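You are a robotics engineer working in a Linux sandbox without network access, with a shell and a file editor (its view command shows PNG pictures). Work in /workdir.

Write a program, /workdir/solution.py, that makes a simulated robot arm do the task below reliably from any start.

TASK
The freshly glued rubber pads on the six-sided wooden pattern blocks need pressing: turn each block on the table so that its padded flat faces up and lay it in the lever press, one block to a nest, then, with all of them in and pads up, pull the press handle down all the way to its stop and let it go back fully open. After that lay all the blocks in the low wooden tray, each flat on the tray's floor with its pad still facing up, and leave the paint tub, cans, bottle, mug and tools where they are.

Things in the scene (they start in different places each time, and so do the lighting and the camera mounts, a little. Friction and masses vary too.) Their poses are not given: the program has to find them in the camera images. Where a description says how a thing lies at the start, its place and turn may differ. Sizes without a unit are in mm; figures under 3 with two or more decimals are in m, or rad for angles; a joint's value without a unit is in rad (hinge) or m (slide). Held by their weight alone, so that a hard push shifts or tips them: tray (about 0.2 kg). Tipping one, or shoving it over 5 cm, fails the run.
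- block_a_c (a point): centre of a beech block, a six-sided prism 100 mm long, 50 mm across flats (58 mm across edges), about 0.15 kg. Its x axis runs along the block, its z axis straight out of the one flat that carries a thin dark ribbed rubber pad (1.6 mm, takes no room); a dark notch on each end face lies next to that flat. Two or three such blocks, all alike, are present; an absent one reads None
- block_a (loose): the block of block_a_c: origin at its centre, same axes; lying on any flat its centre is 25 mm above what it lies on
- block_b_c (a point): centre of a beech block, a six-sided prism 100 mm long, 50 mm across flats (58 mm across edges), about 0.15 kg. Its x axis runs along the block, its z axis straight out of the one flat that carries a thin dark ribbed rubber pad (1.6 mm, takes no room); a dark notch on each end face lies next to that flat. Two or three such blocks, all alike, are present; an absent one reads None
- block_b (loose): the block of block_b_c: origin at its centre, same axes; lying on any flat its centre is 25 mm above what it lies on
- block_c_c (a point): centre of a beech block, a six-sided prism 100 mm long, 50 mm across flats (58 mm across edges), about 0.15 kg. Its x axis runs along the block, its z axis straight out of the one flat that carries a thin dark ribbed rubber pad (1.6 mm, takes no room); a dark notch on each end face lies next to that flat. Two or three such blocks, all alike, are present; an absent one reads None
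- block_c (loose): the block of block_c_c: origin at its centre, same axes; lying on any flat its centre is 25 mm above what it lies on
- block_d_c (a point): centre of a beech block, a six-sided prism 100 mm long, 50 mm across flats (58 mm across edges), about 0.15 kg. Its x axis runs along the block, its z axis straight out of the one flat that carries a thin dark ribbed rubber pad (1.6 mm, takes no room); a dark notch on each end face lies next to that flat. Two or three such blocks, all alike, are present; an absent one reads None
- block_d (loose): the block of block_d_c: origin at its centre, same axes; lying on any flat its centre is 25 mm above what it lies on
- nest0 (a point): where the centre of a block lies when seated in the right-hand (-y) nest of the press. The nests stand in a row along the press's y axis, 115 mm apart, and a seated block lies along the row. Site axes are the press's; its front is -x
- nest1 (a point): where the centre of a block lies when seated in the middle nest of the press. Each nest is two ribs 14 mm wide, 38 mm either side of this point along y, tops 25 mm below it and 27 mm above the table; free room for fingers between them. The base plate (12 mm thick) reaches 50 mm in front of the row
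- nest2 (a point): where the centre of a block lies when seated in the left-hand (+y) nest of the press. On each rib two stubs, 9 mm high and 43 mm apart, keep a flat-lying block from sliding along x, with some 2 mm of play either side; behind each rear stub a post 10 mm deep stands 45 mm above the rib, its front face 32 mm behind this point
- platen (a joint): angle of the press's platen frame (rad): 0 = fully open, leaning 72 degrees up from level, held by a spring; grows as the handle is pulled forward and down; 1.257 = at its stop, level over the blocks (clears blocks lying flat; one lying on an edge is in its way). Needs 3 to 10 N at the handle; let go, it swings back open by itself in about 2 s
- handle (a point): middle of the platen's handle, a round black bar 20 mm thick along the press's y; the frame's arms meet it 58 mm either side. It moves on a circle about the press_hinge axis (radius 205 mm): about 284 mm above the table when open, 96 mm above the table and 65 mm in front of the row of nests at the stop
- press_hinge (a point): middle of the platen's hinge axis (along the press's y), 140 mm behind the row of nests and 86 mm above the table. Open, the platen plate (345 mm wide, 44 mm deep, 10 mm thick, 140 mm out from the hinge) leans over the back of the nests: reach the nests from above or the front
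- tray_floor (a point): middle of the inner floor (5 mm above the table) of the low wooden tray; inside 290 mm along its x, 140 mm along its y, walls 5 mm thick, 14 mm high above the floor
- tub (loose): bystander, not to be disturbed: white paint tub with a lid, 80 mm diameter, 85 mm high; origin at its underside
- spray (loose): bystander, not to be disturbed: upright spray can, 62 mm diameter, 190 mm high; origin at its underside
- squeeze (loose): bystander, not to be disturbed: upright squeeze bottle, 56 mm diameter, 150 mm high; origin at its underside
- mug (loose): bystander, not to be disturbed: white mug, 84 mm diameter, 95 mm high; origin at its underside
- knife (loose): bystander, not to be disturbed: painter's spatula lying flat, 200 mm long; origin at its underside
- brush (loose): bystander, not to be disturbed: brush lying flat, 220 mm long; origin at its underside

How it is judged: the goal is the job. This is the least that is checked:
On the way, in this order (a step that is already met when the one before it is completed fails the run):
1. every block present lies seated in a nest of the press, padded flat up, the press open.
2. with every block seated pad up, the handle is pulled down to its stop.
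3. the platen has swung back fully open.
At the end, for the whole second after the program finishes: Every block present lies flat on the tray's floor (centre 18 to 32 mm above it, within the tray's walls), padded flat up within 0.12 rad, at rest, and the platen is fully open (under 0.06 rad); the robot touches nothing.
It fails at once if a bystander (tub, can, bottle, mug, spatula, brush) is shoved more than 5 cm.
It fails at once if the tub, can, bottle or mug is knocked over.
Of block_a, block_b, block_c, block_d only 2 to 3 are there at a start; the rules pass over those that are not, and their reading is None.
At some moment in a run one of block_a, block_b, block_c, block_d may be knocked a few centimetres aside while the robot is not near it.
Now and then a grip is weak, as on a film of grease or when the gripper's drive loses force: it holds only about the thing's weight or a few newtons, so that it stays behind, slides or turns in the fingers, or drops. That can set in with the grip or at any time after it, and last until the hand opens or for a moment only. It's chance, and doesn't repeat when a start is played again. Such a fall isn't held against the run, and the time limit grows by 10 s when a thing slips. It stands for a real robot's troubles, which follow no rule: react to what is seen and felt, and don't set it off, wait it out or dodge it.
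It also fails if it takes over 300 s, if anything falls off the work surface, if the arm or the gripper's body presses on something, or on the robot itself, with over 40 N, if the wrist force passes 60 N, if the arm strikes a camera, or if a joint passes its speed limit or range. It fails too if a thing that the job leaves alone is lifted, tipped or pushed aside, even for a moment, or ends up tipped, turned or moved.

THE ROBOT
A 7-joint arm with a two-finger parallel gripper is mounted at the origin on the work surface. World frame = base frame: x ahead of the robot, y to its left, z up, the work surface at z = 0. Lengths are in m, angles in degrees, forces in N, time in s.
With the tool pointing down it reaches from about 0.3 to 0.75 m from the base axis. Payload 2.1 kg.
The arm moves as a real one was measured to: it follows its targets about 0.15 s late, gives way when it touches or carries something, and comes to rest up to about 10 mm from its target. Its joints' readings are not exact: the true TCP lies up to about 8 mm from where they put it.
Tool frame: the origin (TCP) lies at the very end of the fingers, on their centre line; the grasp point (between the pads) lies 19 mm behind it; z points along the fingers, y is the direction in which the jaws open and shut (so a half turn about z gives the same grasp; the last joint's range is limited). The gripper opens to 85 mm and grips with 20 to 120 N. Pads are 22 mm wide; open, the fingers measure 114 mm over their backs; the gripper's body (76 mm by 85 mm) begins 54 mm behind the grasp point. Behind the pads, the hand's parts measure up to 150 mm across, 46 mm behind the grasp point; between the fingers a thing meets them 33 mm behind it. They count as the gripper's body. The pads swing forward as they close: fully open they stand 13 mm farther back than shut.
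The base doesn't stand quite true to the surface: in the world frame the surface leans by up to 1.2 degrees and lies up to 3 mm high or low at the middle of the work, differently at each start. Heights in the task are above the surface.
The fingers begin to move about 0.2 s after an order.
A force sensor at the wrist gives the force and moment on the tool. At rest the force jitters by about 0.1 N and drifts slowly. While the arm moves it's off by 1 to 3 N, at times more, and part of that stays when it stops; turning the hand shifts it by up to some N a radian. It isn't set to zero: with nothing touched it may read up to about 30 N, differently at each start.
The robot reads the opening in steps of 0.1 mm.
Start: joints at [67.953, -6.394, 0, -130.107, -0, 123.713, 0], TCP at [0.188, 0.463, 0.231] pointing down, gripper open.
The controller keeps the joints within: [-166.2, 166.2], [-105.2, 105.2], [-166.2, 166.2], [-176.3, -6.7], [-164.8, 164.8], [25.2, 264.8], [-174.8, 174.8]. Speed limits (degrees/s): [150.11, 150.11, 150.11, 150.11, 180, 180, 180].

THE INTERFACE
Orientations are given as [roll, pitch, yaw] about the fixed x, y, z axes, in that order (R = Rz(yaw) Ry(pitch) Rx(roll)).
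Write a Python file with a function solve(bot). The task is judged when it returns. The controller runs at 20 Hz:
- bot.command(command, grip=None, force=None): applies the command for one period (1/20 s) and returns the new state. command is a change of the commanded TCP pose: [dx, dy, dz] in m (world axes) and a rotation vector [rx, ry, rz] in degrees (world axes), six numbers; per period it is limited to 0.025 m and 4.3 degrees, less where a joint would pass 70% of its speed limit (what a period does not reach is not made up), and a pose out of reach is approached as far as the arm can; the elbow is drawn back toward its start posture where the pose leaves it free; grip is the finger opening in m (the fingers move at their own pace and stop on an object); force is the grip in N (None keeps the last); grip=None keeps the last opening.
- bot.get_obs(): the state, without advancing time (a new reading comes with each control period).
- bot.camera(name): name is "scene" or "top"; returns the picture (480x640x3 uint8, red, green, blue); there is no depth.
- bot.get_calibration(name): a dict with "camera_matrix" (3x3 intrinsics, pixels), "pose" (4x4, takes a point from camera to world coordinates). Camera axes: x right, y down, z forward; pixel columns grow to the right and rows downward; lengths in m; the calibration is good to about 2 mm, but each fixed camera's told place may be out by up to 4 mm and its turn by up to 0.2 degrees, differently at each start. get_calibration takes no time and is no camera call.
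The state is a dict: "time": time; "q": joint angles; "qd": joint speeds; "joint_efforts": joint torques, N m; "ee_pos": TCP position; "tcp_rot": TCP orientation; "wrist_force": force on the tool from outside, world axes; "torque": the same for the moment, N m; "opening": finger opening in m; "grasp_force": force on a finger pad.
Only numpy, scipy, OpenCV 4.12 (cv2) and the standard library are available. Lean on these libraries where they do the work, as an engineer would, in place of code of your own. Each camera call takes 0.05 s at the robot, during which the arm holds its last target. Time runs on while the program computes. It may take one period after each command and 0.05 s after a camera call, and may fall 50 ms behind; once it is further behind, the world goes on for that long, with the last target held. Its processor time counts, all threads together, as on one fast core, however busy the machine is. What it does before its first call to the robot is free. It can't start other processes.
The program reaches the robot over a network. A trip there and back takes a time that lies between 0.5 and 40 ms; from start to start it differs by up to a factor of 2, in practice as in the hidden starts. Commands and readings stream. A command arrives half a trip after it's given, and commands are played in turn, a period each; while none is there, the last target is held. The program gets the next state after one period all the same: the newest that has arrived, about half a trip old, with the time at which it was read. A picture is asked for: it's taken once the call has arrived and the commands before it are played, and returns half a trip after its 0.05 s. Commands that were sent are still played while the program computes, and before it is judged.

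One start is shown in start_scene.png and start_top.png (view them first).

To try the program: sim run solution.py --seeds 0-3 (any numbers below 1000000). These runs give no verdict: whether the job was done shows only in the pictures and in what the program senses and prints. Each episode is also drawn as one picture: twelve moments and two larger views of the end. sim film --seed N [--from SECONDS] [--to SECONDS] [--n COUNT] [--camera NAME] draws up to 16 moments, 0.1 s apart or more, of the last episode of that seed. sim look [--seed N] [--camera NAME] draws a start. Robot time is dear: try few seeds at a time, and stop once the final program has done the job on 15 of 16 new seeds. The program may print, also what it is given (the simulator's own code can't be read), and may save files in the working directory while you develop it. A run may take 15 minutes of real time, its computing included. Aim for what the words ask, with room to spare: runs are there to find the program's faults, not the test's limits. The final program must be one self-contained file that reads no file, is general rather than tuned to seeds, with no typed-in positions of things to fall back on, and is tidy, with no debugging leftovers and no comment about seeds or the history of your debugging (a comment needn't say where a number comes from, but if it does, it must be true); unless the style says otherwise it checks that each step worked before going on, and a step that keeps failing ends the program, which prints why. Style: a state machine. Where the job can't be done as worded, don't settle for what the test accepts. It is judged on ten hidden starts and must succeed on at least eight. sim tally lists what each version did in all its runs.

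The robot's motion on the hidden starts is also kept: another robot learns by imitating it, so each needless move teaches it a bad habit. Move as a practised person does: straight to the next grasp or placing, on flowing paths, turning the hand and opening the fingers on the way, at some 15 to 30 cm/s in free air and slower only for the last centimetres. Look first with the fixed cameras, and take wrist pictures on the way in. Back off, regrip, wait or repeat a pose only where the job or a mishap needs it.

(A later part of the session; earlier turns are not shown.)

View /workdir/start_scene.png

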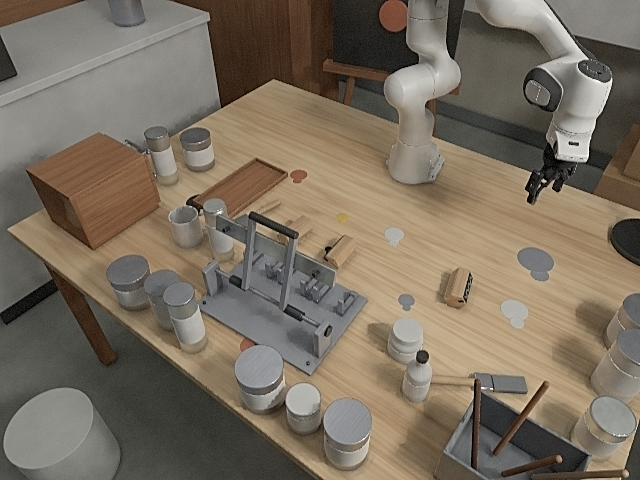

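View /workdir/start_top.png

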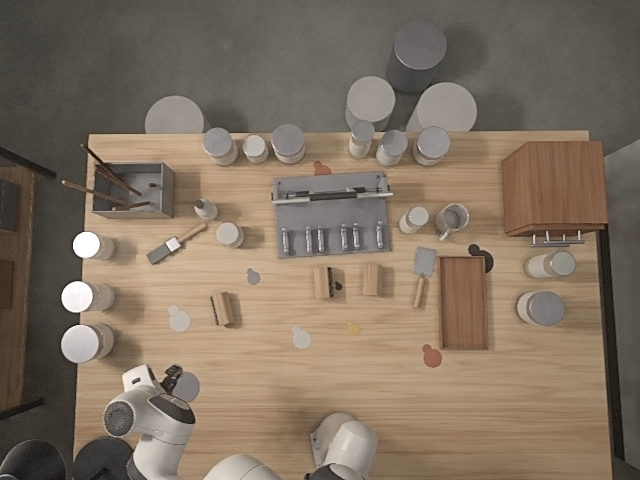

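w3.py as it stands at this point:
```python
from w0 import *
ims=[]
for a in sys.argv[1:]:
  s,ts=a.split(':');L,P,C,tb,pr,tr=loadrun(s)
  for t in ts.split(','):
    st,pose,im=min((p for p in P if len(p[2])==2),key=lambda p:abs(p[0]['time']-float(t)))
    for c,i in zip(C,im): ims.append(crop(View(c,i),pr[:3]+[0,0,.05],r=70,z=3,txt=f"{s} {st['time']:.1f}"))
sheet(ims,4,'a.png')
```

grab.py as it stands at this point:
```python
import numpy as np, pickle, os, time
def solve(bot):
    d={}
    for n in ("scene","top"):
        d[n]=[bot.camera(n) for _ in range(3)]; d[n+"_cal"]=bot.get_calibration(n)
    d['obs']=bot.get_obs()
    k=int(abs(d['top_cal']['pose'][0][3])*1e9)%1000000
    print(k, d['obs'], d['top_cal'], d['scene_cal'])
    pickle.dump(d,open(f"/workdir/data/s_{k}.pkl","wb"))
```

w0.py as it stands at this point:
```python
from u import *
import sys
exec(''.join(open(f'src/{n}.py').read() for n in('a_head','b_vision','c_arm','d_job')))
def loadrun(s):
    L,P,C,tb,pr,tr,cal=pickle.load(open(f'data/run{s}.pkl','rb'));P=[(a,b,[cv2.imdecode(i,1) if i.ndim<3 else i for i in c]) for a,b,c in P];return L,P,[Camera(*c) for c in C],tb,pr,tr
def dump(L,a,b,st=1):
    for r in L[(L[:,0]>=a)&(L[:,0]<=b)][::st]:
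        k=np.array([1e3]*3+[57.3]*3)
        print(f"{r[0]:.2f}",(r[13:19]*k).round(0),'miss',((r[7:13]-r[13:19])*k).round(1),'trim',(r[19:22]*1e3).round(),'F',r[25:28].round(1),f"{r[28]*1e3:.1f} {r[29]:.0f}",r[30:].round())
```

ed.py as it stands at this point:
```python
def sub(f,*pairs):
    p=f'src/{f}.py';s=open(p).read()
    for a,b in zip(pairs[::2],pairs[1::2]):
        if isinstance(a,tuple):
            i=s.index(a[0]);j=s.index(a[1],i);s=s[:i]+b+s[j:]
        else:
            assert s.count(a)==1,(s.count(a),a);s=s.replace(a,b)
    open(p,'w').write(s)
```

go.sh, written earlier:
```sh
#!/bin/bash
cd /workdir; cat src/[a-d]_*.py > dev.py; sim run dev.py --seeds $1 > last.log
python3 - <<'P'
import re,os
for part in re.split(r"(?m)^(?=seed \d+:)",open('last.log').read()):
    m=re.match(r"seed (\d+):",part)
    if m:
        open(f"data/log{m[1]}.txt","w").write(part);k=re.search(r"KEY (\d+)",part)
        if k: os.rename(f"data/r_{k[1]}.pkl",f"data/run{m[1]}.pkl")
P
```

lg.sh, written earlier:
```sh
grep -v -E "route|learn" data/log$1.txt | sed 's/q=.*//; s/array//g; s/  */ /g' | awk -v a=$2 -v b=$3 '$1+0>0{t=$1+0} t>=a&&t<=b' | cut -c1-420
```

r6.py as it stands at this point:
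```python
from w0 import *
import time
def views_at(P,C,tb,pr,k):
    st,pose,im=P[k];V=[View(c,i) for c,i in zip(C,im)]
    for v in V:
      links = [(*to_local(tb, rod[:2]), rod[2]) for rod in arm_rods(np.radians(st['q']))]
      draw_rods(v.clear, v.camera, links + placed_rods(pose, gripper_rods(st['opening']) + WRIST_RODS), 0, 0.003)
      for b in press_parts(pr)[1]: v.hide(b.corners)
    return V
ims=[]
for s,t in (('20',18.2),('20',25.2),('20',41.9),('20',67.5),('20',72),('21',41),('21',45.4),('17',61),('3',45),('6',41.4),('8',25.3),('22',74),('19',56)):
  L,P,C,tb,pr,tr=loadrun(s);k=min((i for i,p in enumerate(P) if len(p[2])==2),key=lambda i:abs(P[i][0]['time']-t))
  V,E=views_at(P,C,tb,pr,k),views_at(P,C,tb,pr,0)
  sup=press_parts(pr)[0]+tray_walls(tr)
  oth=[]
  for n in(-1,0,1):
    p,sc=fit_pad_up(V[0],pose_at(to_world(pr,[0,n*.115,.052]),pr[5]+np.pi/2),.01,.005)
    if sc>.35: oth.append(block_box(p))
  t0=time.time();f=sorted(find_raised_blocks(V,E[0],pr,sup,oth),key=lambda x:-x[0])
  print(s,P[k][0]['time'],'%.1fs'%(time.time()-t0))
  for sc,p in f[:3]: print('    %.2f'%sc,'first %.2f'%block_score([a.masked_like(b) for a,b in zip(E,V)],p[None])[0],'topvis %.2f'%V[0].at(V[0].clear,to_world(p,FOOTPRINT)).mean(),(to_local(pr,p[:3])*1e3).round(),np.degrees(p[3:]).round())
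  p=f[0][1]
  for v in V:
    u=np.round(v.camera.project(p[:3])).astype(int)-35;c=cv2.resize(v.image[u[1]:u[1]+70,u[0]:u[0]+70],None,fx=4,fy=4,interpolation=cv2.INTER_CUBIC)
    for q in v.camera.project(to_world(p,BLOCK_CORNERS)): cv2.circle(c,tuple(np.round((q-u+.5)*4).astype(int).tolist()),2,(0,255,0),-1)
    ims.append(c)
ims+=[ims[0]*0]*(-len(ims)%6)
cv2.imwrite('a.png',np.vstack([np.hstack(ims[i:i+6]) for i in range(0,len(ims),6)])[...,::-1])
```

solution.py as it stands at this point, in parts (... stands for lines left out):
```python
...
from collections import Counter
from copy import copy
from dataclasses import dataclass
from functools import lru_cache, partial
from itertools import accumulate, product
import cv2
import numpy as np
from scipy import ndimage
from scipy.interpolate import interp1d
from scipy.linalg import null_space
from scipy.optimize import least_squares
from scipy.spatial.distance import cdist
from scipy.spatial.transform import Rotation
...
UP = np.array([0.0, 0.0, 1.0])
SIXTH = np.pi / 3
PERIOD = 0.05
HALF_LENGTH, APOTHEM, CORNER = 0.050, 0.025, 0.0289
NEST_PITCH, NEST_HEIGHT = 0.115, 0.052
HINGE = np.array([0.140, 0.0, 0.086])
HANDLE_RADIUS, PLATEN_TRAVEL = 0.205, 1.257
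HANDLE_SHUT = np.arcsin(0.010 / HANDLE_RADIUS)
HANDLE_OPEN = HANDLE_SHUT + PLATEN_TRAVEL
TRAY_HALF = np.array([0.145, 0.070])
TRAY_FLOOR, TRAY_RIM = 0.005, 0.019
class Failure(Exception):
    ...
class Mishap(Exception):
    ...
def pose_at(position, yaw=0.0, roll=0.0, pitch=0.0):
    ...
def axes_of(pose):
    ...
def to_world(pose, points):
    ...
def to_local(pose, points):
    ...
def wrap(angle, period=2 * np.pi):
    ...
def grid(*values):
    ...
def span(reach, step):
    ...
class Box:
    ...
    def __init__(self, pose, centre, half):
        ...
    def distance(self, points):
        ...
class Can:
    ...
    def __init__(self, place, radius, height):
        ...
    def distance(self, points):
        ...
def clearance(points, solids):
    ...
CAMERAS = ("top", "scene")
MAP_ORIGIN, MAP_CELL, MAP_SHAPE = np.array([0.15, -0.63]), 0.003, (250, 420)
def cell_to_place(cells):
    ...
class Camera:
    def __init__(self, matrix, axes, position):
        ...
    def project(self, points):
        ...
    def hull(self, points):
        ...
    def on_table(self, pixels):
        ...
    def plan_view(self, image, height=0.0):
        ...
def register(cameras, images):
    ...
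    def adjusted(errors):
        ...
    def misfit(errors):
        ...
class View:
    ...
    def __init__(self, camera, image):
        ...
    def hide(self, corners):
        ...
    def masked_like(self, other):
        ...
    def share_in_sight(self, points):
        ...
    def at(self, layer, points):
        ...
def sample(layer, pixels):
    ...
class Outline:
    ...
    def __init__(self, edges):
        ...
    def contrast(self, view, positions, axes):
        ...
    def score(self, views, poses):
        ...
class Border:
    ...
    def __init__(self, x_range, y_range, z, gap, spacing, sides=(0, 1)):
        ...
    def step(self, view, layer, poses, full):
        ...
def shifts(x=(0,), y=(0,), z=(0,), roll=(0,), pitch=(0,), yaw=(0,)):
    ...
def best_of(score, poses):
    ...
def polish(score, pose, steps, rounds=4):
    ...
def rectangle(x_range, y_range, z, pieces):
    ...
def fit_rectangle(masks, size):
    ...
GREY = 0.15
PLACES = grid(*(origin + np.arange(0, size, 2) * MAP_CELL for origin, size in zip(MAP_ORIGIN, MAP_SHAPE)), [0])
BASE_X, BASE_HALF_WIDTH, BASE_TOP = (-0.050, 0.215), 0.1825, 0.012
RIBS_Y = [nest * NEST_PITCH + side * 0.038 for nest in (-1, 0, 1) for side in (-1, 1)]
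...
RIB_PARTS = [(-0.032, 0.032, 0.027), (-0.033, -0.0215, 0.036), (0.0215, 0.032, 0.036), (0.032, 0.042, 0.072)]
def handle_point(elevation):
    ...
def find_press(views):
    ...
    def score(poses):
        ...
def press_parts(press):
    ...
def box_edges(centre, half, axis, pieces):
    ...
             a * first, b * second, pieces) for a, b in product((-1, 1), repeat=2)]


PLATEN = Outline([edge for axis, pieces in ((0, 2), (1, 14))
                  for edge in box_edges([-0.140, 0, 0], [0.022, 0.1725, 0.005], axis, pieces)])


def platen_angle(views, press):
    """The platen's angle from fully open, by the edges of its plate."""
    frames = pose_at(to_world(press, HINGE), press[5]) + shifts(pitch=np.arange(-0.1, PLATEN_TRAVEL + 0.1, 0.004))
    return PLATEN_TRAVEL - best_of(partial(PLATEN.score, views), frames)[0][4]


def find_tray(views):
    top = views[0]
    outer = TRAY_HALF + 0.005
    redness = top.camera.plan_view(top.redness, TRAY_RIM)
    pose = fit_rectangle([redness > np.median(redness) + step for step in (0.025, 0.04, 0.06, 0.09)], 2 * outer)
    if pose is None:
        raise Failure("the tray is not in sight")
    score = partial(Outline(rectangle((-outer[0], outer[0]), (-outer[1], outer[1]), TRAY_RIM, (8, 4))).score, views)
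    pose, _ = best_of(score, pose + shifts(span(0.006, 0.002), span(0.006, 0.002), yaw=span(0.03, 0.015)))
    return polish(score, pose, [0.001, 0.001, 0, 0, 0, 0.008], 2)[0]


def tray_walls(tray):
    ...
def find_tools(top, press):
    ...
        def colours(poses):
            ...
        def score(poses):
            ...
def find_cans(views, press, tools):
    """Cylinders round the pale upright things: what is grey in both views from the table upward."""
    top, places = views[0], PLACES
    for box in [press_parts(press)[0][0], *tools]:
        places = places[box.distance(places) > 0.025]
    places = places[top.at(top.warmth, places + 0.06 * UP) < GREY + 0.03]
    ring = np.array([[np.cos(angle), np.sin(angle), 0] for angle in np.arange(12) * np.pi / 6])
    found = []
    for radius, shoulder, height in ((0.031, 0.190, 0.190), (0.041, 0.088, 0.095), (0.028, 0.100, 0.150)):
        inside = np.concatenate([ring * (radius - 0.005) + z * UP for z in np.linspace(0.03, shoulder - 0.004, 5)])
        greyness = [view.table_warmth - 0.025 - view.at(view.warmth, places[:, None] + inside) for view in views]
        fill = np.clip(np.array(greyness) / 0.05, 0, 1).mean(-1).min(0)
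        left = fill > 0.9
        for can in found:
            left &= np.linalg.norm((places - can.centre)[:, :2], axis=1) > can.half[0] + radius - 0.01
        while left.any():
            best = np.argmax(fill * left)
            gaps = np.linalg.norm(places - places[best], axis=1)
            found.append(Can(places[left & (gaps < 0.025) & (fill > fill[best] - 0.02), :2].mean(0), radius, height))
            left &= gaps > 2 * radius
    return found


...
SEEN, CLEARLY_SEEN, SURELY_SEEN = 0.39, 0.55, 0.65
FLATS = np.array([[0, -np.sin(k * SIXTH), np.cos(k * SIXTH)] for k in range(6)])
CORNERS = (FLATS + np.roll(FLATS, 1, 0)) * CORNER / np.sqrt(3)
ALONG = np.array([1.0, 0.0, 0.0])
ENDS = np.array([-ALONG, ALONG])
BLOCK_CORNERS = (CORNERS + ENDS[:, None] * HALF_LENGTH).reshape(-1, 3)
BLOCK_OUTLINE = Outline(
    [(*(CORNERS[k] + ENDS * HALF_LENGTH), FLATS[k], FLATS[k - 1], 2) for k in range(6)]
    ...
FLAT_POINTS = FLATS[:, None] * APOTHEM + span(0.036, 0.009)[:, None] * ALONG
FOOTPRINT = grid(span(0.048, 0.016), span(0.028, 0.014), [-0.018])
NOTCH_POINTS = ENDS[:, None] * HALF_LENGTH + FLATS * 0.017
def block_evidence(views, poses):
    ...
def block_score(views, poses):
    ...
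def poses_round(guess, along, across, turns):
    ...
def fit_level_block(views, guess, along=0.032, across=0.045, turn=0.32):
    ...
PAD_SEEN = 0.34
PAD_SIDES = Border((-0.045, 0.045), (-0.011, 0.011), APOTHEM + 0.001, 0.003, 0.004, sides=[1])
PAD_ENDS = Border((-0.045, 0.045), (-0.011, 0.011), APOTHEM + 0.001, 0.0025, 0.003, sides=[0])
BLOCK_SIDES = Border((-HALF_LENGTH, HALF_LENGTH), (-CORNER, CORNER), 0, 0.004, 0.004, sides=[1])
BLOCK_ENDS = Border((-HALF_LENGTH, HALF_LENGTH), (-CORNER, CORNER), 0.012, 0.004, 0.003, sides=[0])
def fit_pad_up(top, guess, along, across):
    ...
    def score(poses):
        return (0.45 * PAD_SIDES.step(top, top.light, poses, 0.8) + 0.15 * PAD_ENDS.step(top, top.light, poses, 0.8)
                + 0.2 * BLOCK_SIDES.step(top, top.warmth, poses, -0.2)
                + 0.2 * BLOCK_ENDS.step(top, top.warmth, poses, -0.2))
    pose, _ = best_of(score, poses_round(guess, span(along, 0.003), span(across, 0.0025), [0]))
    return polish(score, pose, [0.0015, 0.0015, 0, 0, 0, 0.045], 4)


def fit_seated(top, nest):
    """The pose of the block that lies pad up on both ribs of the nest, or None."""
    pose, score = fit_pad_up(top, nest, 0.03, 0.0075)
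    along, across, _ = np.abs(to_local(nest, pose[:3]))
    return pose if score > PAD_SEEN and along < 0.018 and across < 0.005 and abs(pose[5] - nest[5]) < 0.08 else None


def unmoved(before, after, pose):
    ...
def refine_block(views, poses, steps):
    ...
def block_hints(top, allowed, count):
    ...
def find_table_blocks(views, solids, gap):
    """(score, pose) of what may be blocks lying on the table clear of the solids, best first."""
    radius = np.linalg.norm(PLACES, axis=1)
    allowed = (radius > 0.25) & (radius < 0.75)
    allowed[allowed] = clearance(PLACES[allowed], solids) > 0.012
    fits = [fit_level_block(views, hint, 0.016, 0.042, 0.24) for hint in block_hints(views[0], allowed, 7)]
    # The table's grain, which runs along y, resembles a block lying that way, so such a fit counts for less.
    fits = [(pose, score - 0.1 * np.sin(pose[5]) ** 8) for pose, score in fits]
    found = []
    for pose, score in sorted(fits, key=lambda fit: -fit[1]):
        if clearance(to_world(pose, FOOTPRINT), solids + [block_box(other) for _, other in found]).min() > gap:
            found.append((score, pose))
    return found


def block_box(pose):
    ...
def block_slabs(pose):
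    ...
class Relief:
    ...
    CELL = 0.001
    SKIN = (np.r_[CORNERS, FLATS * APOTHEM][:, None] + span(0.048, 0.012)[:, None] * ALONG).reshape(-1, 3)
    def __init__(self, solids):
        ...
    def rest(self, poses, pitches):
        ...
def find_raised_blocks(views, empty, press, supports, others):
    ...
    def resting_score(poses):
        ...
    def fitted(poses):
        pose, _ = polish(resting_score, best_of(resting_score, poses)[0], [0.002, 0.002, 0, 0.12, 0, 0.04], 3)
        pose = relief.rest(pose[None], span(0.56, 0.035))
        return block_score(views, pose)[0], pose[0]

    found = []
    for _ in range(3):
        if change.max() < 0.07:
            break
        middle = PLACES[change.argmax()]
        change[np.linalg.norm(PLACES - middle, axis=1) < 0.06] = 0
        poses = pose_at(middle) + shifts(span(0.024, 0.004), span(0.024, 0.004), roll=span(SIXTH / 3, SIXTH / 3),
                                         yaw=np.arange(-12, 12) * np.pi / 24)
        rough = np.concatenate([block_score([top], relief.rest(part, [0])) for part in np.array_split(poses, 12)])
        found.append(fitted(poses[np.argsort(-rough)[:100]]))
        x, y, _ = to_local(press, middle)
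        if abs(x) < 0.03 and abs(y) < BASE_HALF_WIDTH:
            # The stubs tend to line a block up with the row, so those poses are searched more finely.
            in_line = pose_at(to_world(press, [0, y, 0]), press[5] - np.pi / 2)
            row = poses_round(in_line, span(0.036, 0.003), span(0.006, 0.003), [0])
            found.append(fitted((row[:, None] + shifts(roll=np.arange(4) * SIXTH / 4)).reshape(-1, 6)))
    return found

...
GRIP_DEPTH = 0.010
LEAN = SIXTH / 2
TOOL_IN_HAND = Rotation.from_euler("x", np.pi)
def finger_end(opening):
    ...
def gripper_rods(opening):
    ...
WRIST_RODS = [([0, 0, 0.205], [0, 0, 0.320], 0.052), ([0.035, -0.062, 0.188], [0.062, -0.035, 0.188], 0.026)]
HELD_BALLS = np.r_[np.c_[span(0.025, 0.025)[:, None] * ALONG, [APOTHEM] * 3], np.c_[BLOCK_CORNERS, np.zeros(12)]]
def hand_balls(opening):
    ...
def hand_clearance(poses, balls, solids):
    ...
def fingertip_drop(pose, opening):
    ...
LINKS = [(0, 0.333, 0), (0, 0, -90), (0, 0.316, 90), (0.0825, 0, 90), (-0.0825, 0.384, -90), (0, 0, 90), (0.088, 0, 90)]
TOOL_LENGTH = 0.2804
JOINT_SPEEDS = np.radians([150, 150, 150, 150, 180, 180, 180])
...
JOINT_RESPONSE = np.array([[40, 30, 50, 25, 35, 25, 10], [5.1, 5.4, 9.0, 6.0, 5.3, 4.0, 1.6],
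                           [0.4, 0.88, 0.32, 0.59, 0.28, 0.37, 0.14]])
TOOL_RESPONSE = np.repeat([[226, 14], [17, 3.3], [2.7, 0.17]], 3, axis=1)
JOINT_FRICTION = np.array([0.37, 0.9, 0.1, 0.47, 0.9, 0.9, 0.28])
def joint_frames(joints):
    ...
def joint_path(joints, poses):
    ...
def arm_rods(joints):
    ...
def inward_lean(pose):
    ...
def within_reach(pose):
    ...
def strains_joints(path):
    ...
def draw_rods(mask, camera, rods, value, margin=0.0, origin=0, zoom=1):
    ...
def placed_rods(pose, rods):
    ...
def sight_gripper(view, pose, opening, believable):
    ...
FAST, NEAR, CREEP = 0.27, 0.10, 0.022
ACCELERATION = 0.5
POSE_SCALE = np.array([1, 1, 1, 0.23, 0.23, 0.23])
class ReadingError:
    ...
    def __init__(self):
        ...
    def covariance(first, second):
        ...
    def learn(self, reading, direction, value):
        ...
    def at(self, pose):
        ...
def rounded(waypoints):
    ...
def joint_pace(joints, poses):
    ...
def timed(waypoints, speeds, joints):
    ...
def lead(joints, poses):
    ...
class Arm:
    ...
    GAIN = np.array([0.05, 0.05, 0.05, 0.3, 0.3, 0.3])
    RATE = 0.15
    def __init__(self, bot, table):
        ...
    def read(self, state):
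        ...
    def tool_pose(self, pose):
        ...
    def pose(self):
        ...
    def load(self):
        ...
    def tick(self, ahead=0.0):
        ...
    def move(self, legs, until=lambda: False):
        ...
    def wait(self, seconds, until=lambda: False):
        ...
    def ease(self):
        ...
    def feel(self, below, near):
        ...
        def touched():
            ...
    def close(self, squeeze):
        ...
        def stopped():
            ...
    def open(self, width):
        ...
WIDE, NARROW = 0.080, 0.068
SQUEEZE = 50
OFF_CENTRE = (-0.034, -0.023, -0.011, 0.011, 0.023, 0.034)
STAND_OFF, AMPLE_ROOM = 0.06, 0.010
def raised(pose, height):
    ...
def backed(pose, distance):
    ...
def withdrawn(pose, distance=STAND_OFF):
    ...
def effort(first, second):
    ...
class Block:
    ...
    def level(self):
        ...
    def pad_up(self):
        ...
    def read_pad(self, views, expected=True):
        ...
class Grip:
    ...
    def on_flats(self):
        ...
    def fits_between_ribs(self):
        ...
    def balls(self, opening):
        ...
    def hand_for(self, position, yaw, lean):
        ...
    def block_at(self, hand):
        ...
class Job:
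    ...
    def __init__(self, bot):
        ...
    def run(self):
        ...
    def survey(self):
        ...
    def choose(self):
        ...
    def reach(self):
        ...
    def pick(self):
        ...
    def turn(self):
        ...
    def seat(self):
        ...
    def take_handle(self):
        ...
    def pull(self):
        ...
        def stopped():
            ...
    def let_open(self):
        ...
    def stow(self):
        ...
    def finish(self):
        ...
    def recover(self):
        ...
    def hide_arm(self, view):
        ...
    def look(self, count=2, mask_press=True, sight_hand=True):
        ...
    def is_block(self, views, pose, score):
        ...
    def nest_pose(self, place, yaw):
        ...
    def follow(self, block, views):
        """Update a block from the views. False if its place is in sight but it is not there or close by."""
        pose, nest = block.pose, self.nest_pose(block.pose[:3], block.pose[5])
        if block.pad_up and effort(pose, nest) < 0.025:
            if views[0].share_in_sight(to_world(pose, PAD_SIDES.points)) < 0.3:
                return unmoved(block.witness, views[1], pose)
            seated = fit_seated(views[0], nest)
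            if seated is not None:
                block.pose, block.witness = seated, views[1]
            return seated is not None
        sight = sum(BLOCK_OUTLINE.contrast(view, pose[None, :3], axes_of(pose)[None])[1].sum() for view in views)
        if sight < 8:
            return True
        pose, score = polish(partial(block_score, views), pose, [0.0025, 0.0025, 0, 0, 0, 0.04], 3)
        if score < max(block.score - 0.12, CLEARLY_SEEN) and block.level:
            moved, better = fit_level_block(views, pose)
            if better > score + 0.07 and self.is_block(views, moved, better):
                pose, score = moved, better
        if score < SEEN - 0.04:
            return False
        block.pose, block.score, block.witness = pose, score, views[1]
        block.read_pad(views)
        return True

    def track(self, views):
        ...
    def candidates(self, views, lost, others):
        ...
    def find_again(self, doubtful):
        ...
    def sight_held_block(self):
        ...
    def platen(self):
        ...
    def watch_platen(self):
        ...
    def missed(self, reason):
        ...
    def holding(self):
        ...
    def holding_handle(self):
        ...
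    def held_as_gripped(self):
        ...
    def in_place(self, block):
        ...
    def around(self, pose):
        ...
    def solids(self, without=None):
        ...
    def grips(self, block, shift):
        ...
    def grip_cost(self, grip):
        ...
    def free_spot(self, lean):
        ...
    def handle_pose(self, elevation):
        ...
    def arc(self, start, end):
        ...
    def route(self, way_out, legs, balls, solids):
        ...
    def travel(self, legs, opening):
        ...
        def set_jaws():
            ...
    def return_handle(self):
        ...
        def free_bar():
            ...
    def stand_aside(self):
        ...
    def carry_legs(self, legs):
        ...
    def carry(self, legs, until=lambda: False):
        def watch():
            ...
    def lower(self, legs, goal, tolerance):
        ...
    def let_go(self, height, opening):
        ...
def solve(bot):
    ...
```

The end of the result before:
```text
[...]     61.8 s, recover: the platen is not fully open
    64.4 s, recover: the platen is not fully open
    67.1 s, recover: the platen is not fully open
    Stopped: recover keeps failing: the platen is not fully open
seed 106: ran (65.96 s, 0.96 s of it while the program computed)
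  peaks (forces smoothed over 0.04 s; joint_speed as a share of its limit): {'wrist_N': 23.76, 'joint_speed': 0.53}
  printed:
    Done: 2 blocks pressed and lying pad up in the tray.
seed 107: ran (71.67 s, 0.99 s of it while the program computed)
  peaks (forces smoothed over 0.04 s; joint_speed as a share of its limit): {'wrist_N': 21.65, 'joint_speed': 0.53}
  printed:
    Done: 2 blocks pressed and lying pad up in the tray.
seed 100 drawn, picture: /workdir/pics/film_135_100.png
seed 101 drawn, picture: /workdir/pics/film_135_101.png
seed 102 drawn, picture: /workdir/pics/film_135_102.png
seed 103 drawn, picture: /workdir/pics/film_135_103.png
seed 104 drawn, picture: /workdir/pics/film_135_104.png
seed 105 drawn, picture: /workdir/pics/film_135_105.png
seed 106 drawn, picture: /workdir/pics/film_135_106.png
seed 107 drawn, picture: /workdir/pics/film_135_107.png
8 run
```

```bash
cd /workdir; sim film --seed 103 --from 40 --to 85 --n 16 --camera scene; cp pics/film_135_103.png f103.png; ./go.sh 105; ./go.sh 103; bash lg.sh 105 40 54; bash lg.sh 103 30 100 | grep -v "found \[\]"; grep -h platen data/log{[2-9],[1-3][0-9]}.txt | awk '{print $2}' | sort -n | uniq -c | tr -s ' \n' ' '; python3 w3.py 105:0,49,53 103:50,53,61,63,78
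```

View /workdir/a.png

```text
picture: /workdir/pics/part_1_103.png
 41.58 pull 
 platen 1.265
 stop True [-0.6 2.2 -2.8 -0.1 0.1 0.3] [ 6.3 7. 7.9 9.2 21.1 13.4 14. 17.4 14.4 15.5 13.6 16. 24.9] 0.018221
 44.23 let_open 
 platen 0.041
 platen 0.041
 platen 0.041
 platen 0.041
 platen 0.041
 platen 0.041
 platen 0.041
 platen 0.041
 platen 0.041
 platen 0.041
 platen 0.041
 platen 0.041
 49.5 s, let_open: the platen is not fully open
 49.52 recover 
 platen 0.041
 platen 0.041
 platen 0.045
 platen 0.041
 platen 0.041
 platen 0.041
 platen 0.041
 platen 0.041
 platen 0.041
 platen 0.041
 platen 0.041
 platen 0.041
 53.8 s, recover: the platen is not fully open
 53.77 recover 
 platen 0.041
 platen 0.041
 platen 0.041
 platen 0.041
 platen 0.041
 platen 0.041
 platen 0.041
 platen 0.041
 platen 0.041
 platen 0.041
 platen 0.041
 platen 0.041
 31.56 turn 
 lowered True [-1.3 -4.2 -0. -0. -0.2 -0.3] 0.049476000000000006
 seated y0.08 0.63 [-0.3 0. ] yaw -1.0
 follow 1 sight 11 0.55>0.50>0.50 d=[-4.9 0.9 0.1] k=0 press=[-188. -66. 25.]
 34.86 choose 
 grip [ 0.414 -0.107 0.025] [30. 0. -9.] 0.08 pad 30 cost 0.24 [0. 0. 0.] 0.04
 34.86 pick 
 before close [-0.4 2.4 -1.8 0.3 0.1 0.1]
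 closed 0.049077 51.89082148543093 [ 2.3 2. 1.7 0. -0.4 0.3]
 38.60 seat 
 held 0.57 along -1.7 across 4.4 yaw -0.4
 lowered True [-0.8 -0.2 2. 0. 0.1 -0. ] 0.049077
 seated y0.08 0.64 [-0.3 0. ] yaw -1.0
 44.01 choose 
 44.01 take_handle 
 seated y-0.15 0.56 [-12.3 -1.5] yaw 2.6
 49.79 choose 
 grip [ 0.607 -0.158 0.052] [ 30. 0. -84.] 0.08 pad -30 cost 1.39 [0. 0. 0.] 0.007
 49.79 reach 
 seated y0.08 0.63 [0. 0.] yaw -1.0
 seated y-0.15 0.54 [-12.1 -1.5] yaw 1.0
 53.33 pick 
 before close [ 0.1 -0.2 0.7 0.2 0.4 -0.1]
 closed 0.049210000000000004 50.73994561994368 [ 1.2 0. 2.2 0.2 -0.1 0.5]
 55.83 seat 
 held 0.55 along 0.5 across -0.4 yaw -3.6
 lowered True [-0.2 -0.5 14.1 0.3 0.5 -0.2] 0.049210000000000004
 58.5 s, seat: the block did not come to rest at the height it should
 58.48 recover 
 58.48 turn 
 lowered True [ 2.5 -1.1 12.7 0.3 0. -0.5] 0.049077
 seated y0.08 0.63 [-0.3 0. ] yaw -1.0
 follow 1 sight 9 0.55>0.33>0.33 d=[ 4.9 -2.5 -0.1] k=0 press=[-115.7 -142.8 25. ]
 61.0 s, turn: a block is not where it was
 60.98 recover 
 REJECT [-0.01510488 -0.01240259 0.02048127]
 seated y0.08 0.64 [0. 0.] yaw -1.0
 seated y-0.15 0.07 [-23. 9.2] yaw -0.7
 seated y-0.03 0.05 [18.3 7.7] yaw -5.6
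 found [(0.47, 1, ([ 0.492, -0.185, 0.025]), ([ 0., 0., -51.])), (0.42, 0, ([ 0.454, -0.521, 0.025]), ([ 0., 0., -84.])), (0.5, 1, ([ 0.495, -0.19 , 0.025]), ([ 0., 0., -59.]))]
 found [(0.51, 1, ([ 0.496, -0.19 , 0.026]), ([ 4., 0., -60.])), (0.4, 1, ([ 0.498, -0.161, 0.028]), ([-18., 0., -50.]))]
 seated y0.08 0.64 [-0.3 0. ] yaw -2.0
 seated y-0.15 0.07 [-23.2 9.3] yaw -0.1
 seated y-0.03 0.05 [18. 7.7] yaw -4.5
 found [(0.43, 1, ([ 0.496, -0.189, 0.025]), ([ 0., 0., -57.])), (0.42, 0, ([ 0.483, -0.519, 0.025]), ([ 0., 0., -86.])), (0.46, 1, ([ 0.497, -0.19 , 0.025]), ([ 0., 0., -56.]))]
 found [(0.49, 1, ([ 0.506, -0.181, 0.029]), ([ 29., 0., -54.])), (0.39, 1, ([ 0.502, -0.17 , 0.029]), ([-27., 0., -47.]))]
 platen -0.003
 68.33 choose 
 grip [ 0.506 -0.181 0.029] [ -1. 0. -54.] 0.08 pad 30 cost 0.72 [0. 0. 0.] 0.0189
 68.33 reach 
 seated y0.08 0.63 [-0.3 0. ] yaw -1.0
 follow 1 unseen 1.9
 71.39 pick 
 before close [ 0.4 0.2 0.9 0. 0.1 -0.1]
 closed 0.049875 46.791526596061885 [ 0.9 -4.6 7.4 0.2 -0.2 -0.2]
 73.89 seat 
 held 0.51 along -3.9 across 10.6 yaw 0.4
 lowered True [-0.3 -0.1 7.9 -0. 0.4 0.4] 0.049742
 seated y0.08 0.63 [-0.3 0. ] yaw -1.0
 79.54 choose 
 79.54 take_handle 
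 seated y-0.15 0.19 [1.2 4.5] yaw 3.5
 85.1 s, take_handle: a block is not where it was
 85.08 recover 
 seated y-0.15 0.18 [-1.2 -4.5] yaw 3.5
 seated y-0.03 0.05 [33.2 -6.1] yaw 3.1
 found [(0.42, 0, ([ 0.483, -0.52 , 0.025]), ([ 0., 0., -89.]))]
 found [(0.53, 1, ([ 0.604, -0.164, 0.052]), ([-20., -14., -82.])), (0.6, 1, ([ 0.606, -0.144, 0.056]), ([ 49., -2., -83.])), (0.53, 1, ([ 0.596, -0.141, 0.058]), ([-20., 2., -74.]))]
 REJECT [-0.01188347 -0.00639777 0.0139228 ]
 seated y0.08 0.63 [-0.3 0. ] yaw -1.0
 seated y-0.15 0.17 [ 0.3 -3.1] yaw 1.0
 seated y-0.03 0.07 [-31.4 -0.9] yaw 1.0
 found [(0.42, 0, ([ 0.489, -0.519, 0.025]), ([ 0., 0., -85.]))]
 found [(0.67, 1, ([ 0.605, -0.145, 0.055]), ([-18., 0., -86.])), (0.67, 1, ([ 0.604, -0.145, 0.055]), ([ 42., 0., -86.])), (0.39, 0, ([ 0.603, -0.115, 0.058]), ([ 16., -26., 85.])), (0.45, 1, ([ 0.604, -0.13 , 0.051]), ([ 43., 14., -85.])), (0.45, 1, ([ 0.607, -0.186, 0.055]), ([-22., 12., -84.])), (0.41, 1, ([ 0.606, -0.173, 0.053]), ([ 42., -10., -87.]))]
 platen -0.003
 91.22 choose 
 grip [ 0.604 -0.145 0.055] [ 12. 0. -86.] 0.08 pad 30 cost 0.78 [0. 0. 0.] 0.0179
 91.22 reach 
 seated y0.08 0.63 [0. 0.] yaw -1.0
 follow 1 unseen 3.1
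 94.53 pick 
 before close [-0.3 0.5 0.9 -0.2 -0.1 -0. ]
 closed 0.048944 53.83081264793873 [ 0.2 -0.1 1.4 -0.1 0. -0. ]
 97.03 seat 
 held 0.58 along 4.4 across -6.0 yaw -0.4
 lowered True [-0.4 0.2 1.6 -0.1 0.1 0. ] 0.048944
 seated y0.08 0.64 [-0.3 0. ] yaw -1.0
 3 -0.015 11 -0.011 19 -0.007 30 -0.003 18 0.001 6 0.005 8 0.009 2 0.013 1 1.249 4 1.253 6 1.257 6 1.261 6 1.265 9 1.269 3 1.273 
Traceback (most recent call last):
  File "/workdir/w3.py", line 4, in <module>
    s,ts=a.split(':');L,P,C,tb,pr,tr=loadrun(s)
                                     ~~~~~~~^^^
  File "/workdir/w0.py", line 5, in loadrun
    L,P,C,tb,pr,tr,cal=pickle.load(open(f'data/run{s}.pkl','rb'));P=[(a,b,[cv2.imdecode(i,1) if i.ndim<3 else i for i in c]) for a,b,c in P];return L,P,[Camera(*c) for c in C],tb,pr,tr
                       ~~~~~~~~~~~^^^^^^^^^^^^^^^^^^^^^^^^^^^^^^^
_pickle.UnpicklingError: pickle data was truncated
```

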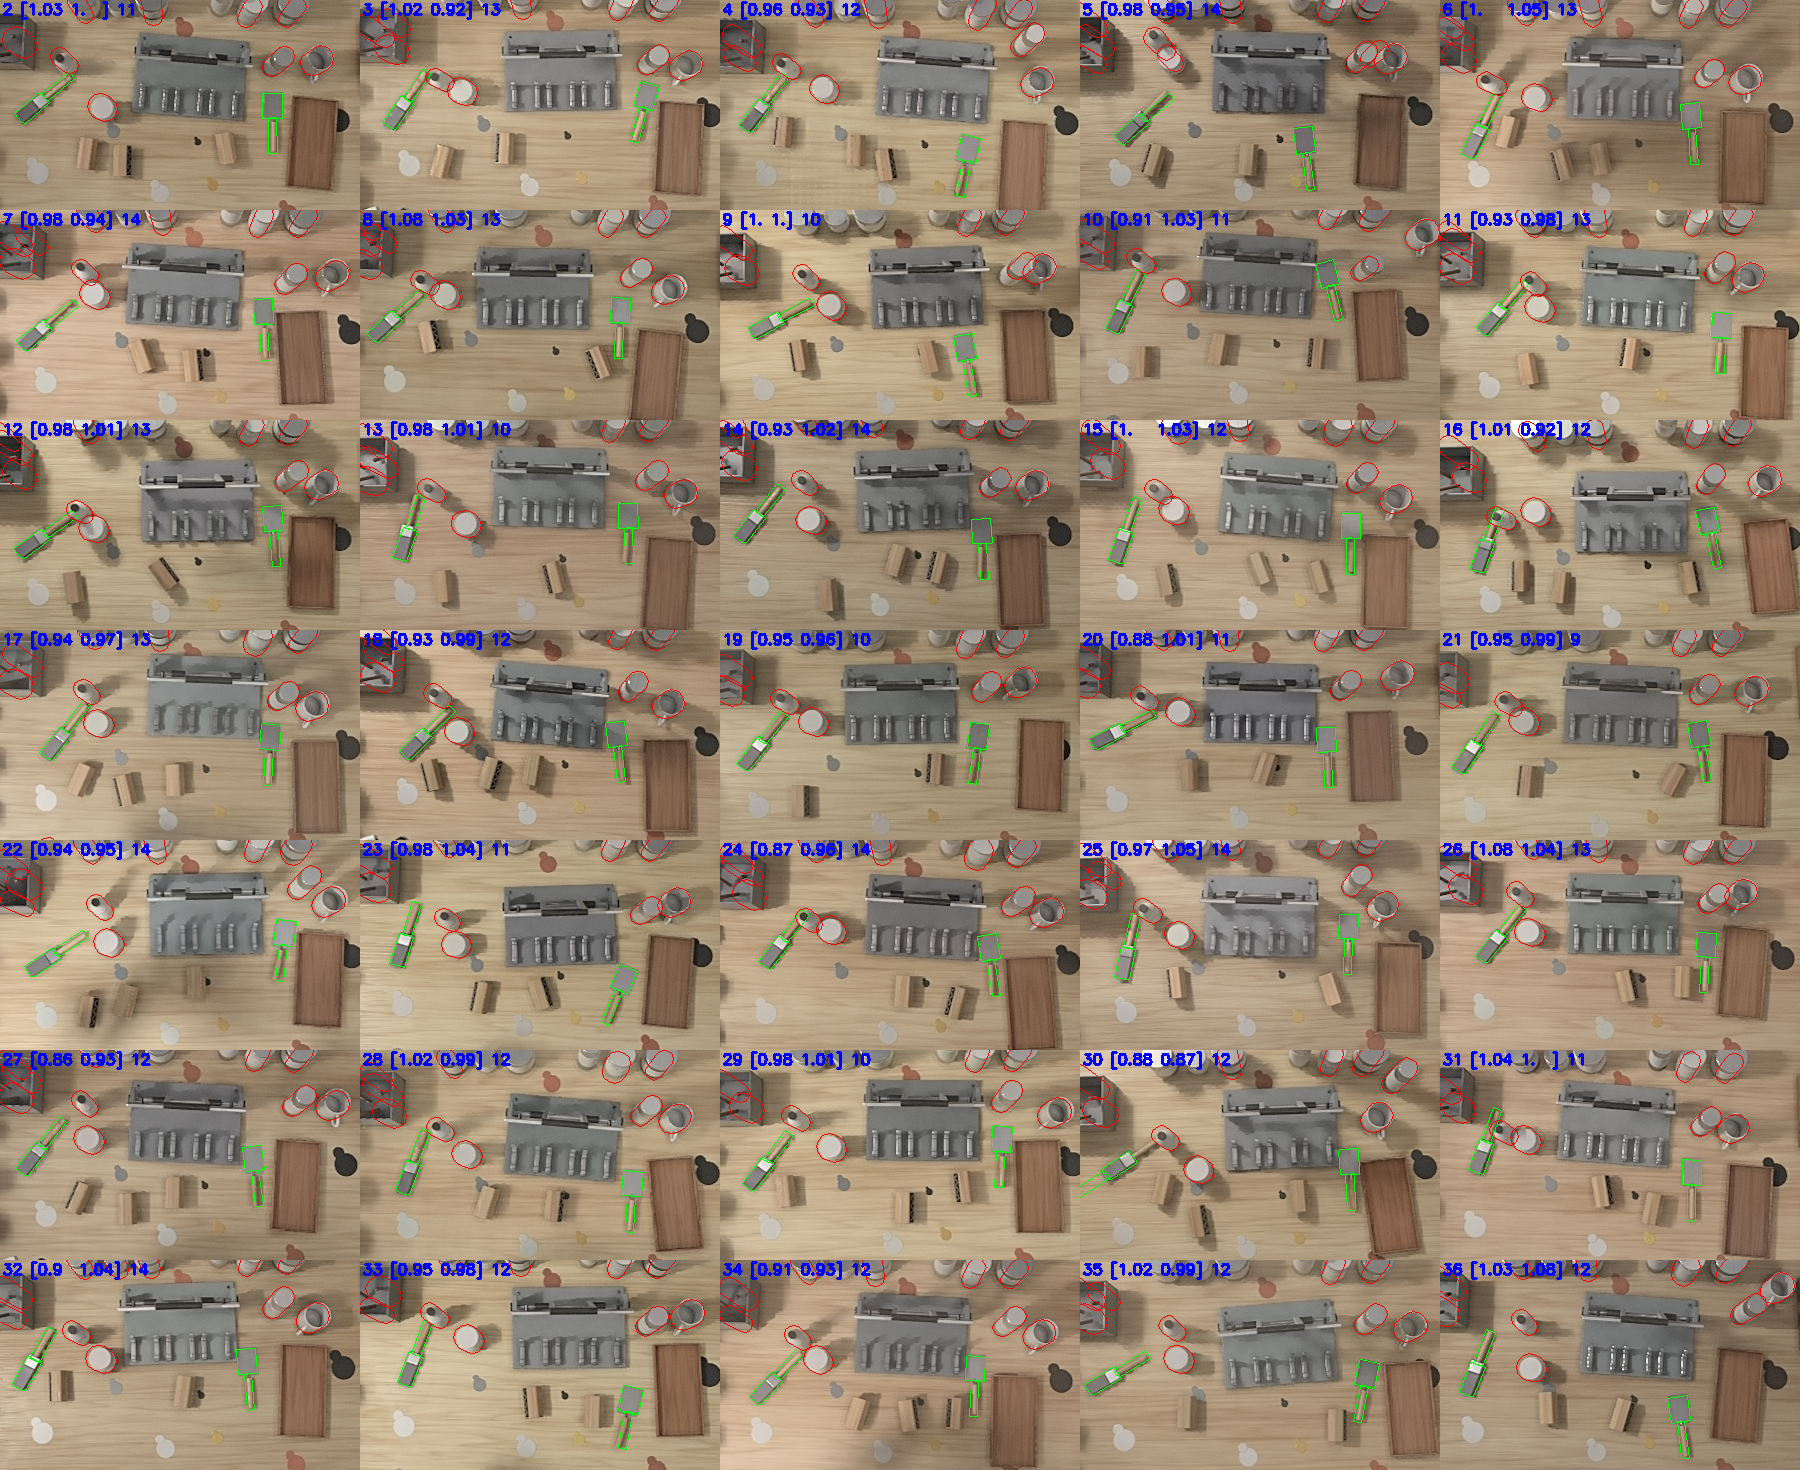

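```bash
cd /workdir; sed -i 's/PICS\[:70\]/PICS[:45]/' src/d_job.py; cat > grab.py <<'E'
import pickle
def solve(bot):
    d={}
    for n in('top','scene'): d[n]=[bot.camera(n)];d[n+'_cal']=bot.get_calibration(n)
    d['obs']=bot.get_obs();pickle.dump(d,open('/workdir/data/seed105.pkl','wb'))
E
sim run grab.py --seeds 105 | head -1; cat > r12.py <<'E'
from w0 import *
from multiprocessing import Pool
def one(s):
    d=load(s);im=[d[n][0] for n in CAMERAS];C,tb=register([Camera(np.array(e["camera_matrix"]), np.array(e["pose"])[:3, :3],np.array(e["pose"])[:3, 3]) for e in (d[n+'_cal'] for n in CAMERAS)],im)
    V=[View(c,i) for c,i in zip(C,im)];pr=find_press(V)
    if s==105:
        ims=[]
        for v in V:
            a=np.arange(-.06,.1,.01);print(PLATEN.score([v],pose_at(to_world(pr, HINGE), pr[5]) + shifts(pitch=PLATEN_TRAVEL-a)).round(2))
            u=np.round(v.camera.project(to_world(pr,[.09,0,.15]))).astype(int)-80;c=cv2.resize(v.image[u[1]:u[1]+160,u[0]:u[0]+160],None,fx=5,fy=5,interpolation=cv2.INTER_CUBIC)
            for q in v.camera.project(to_world(pose_at(to_world(pr, HINGE), pr[5],pitch=PLATEN_TRAVEL),PLATEN.ends.reshape(-1,3))): cv2.circle(c,tuple(np.round((q-u+.5)*5).astype(int).tolist()),2,(0,255,0),-1)
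            ims.append(c)
        cv2.imwrite('a.png',np.hstack(ims)[...,::-1])
    return [platen_angle(v,pr) for v in(V,V[:1],V[1:])]
r=np.array(Pool(4).map(one,[105]+list(range(80))));print(r[0]);print(np.sort(r,0)[[0,1,2,3,40,-4,-3,-2,-1]].T.round(3))
E
OMP_NUM_THREADS=1 python3 r12.py
```

View /workdir/a.png

```text
seed 105: ran (1.4 s)
[0.49 0.5  0.32 0.27 0.53 0.58 0.53 0.55 0.42 0.26 0.41 0.46 0.42 0.32 0.2  0.15]
[0.23 0.26 0.34 0.41 0.46 0.47 0.45 0.4  0.4  0.46 0.48 0.46 0.41 0.34 0.28 0.26]
[-0.011 -0.011  0.041]
[[-0.015 -0.011 -0.011 -0.011 -0.003  0.009  0.013  0.013  0.013]
 [-0.011 -0.011 -0.011 -0.011 -0.003  0.009  0.009  0.009  0.013]
 [-0.027 -0.023 -0.023 -0.019 -0.007  0.021  0.021  0.025  0.041]]
```

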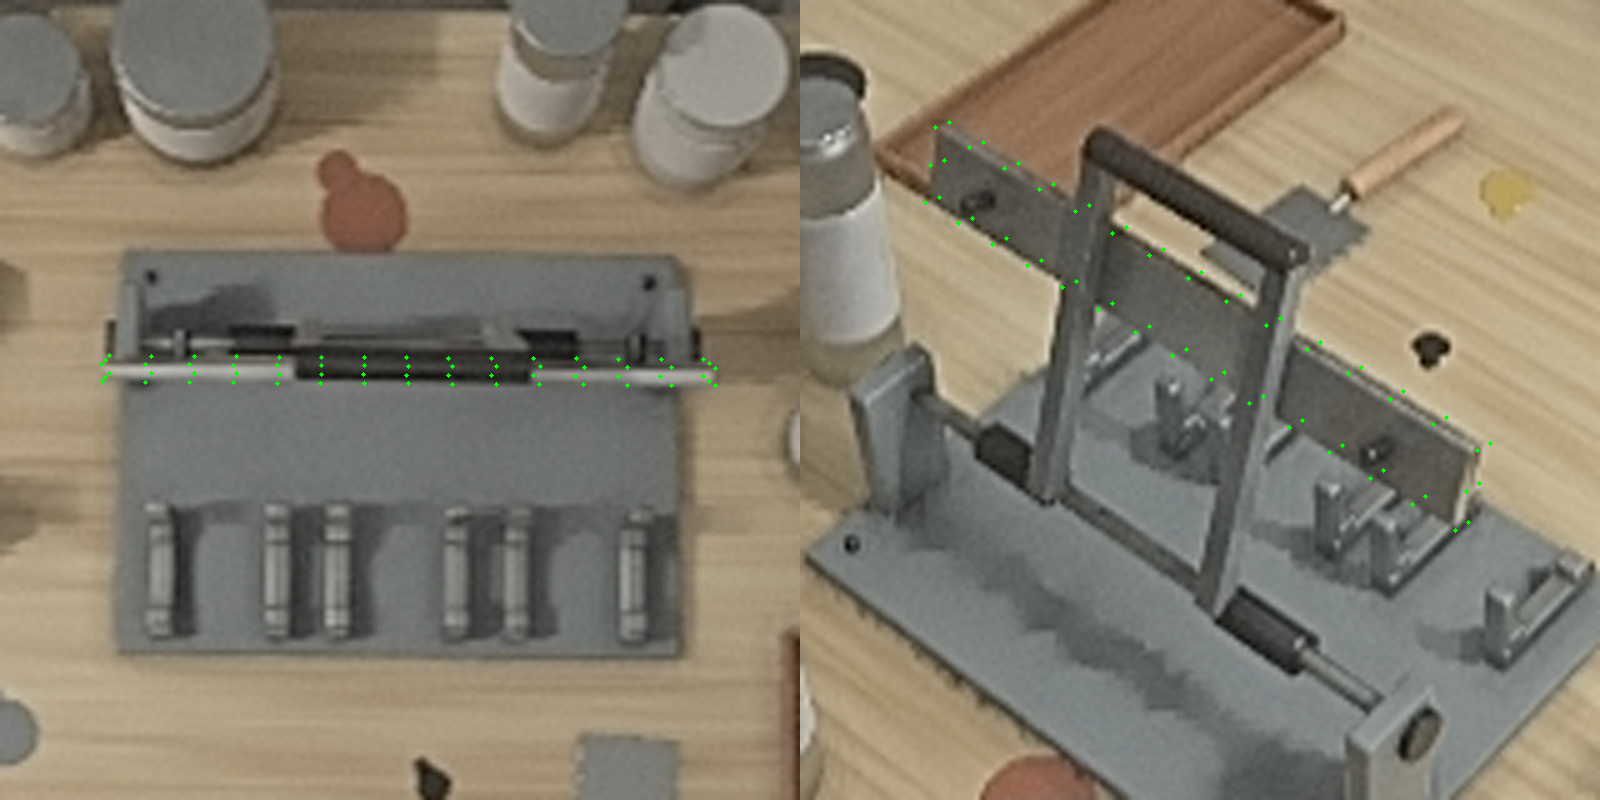

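```bash
cd /workdir; python3 - <<'E'
from ed import sub
sub('b_vision',('def platen_angle(','def find_tray('),'''def platen_angle(views, press):
    """The platen's angle from fully open, by the edges of its plate and the blackness of its handle."""
    angles = np.arange(-0.1, PLATEN_TRAVEL + 0.1, 0.004)
    score = PLATEN.score(views, pose_at(to_world(press, HINGE), press[5]) + shifts(pitch=PLATEN_TRAVEL - angles))
    core = grid(span(0.006, 0.003), span(0.05, 0.01), span(0.006, 0.006))
    bars = to_world(press, [handle_point(HANDLE_OPEN - angle) + core for angle in angles])
    light, clear = np.concatenate([[view.at(view.light, bars), view.at(view.clear, bars)] for view in views], -1)
    brightness = (light * (clear + 0.001)).sum(1) / (clear + 0.001).sum(1)
    near = np.abs(angles - angles[score.argmax()]) < 0.1
    return angles[near][(score - 0.6 * brightness)[near].argmax()]


''','def fit_seated(top, nest):\n    """The pose of the block that lies pad up on both ribs of the nest, or None."""','def fit_seated(top, nest, slack=0.010):\n    """The pose of the block that lies pad up in the nest, within the slack along it, or None."""','along < 0.018','along < slack',
'''    return found
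'''[:0]+'''.reshape(-1, 6)))
    return found''','''.reshape(-1, 6)))
    return [(score, pose) for score, pose in found
            if clearance(to_world(pose, Relief.SKIN), supports + others).min() < 0.005]''')
sub('d_job','fit_seated(views[0], nest)','fit_seated(views[0], nest, max(0.010, np.linalg.norm((pose - nest)[:3]) + 0.004))')
E
OMP_NUM_THREADS=1 python3 r12.py; cat > r13.py <<'E'
from w0 import *
exec(open('r6.py').read().split('ims=[]')[0].split('import time')[1].replace("for b in press_parts(pr)[1]: v.hide(b.corners)","pass"))
a=[];b=[]
for s in range(2,37):
  L,P,C,tb,pr,tr=loadrun(s)
  for k,p in enumerate(P):
    if len(p[2])==2 and p[0]['opening']<.03: a.append(platen_angle(views_at(P,C,tb,pr,k),pr));b+=[platen_angle(views_at(P,C,tb,pr,j),pr) for j in (k+1,-1)]
print(np.sort(a).round(3),np.sort(b).round(3))
E
python3 r13.py
```

```text
[0.49 0.5  0.32 0.27 0.53 0.58 0.53 0.55 0.42 0.26 0.41 0.46 0.42 0.32 0.2  0.15]
[0.23 0.26 0.34 0.41 0.46 0.47 0.45 0.4  0.4  0.46 0.48 0.46 0.41 0.34 0.28 0.26]
[-0.012  0.008 -0.012]
[[-0.012 -0.012 -0.012 -0.012 -0.004  0.008  0.008  0.012  0.012]
 [-0.012 -0.012 -0.008 -0.008  0.     0.008  0.008  0.008  0.012]
 [-0.028 -0.028 -0.024 -0.02  -0.012  0.012  0.012  0.016  0.02 ]]
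[1.244 1.252 1.252 1.252 1.252 1.252 1.252 1.252 1.252 1.252 1.252 1.252 1.252 1.256 1.256 1.256 1.256 1.256 1.256 1.256 1.256 1.256 1.256 1.26  1.26  1.26  1.26  1.26  1.26  1.264 1.264 1.264 1.264
 1.264 1.268] [-0.02  -0.016 -0.016 -0.016 -0.012 -0.012 -0.012 -0.012 -0.012 -0.012 -0.008 -0.008 -0.008 -0.008 -0.008 -0.008 -0.008 -0.008 -0.008 -0.008 -0.008 -0.008 -0.008 -0.008 -0.008 -0.008 -0.008 -0.008
 -0.004 -0.004 -0.004 -0.004 -0.004 -0.004 -0.004 -0.004 -0.004 -0.004 -0.004 -0.004 -0.004 -0.004 -0.004 -0.004 -0.004 -0.004 -0.004  0.     0.     0.     0.     0.     0.     0.     0.     0.
  0.     0.     0.     0.     0.     0.     0.004  0.004  0.004  0.004  0.008  0.008  0.008  0.008]
```

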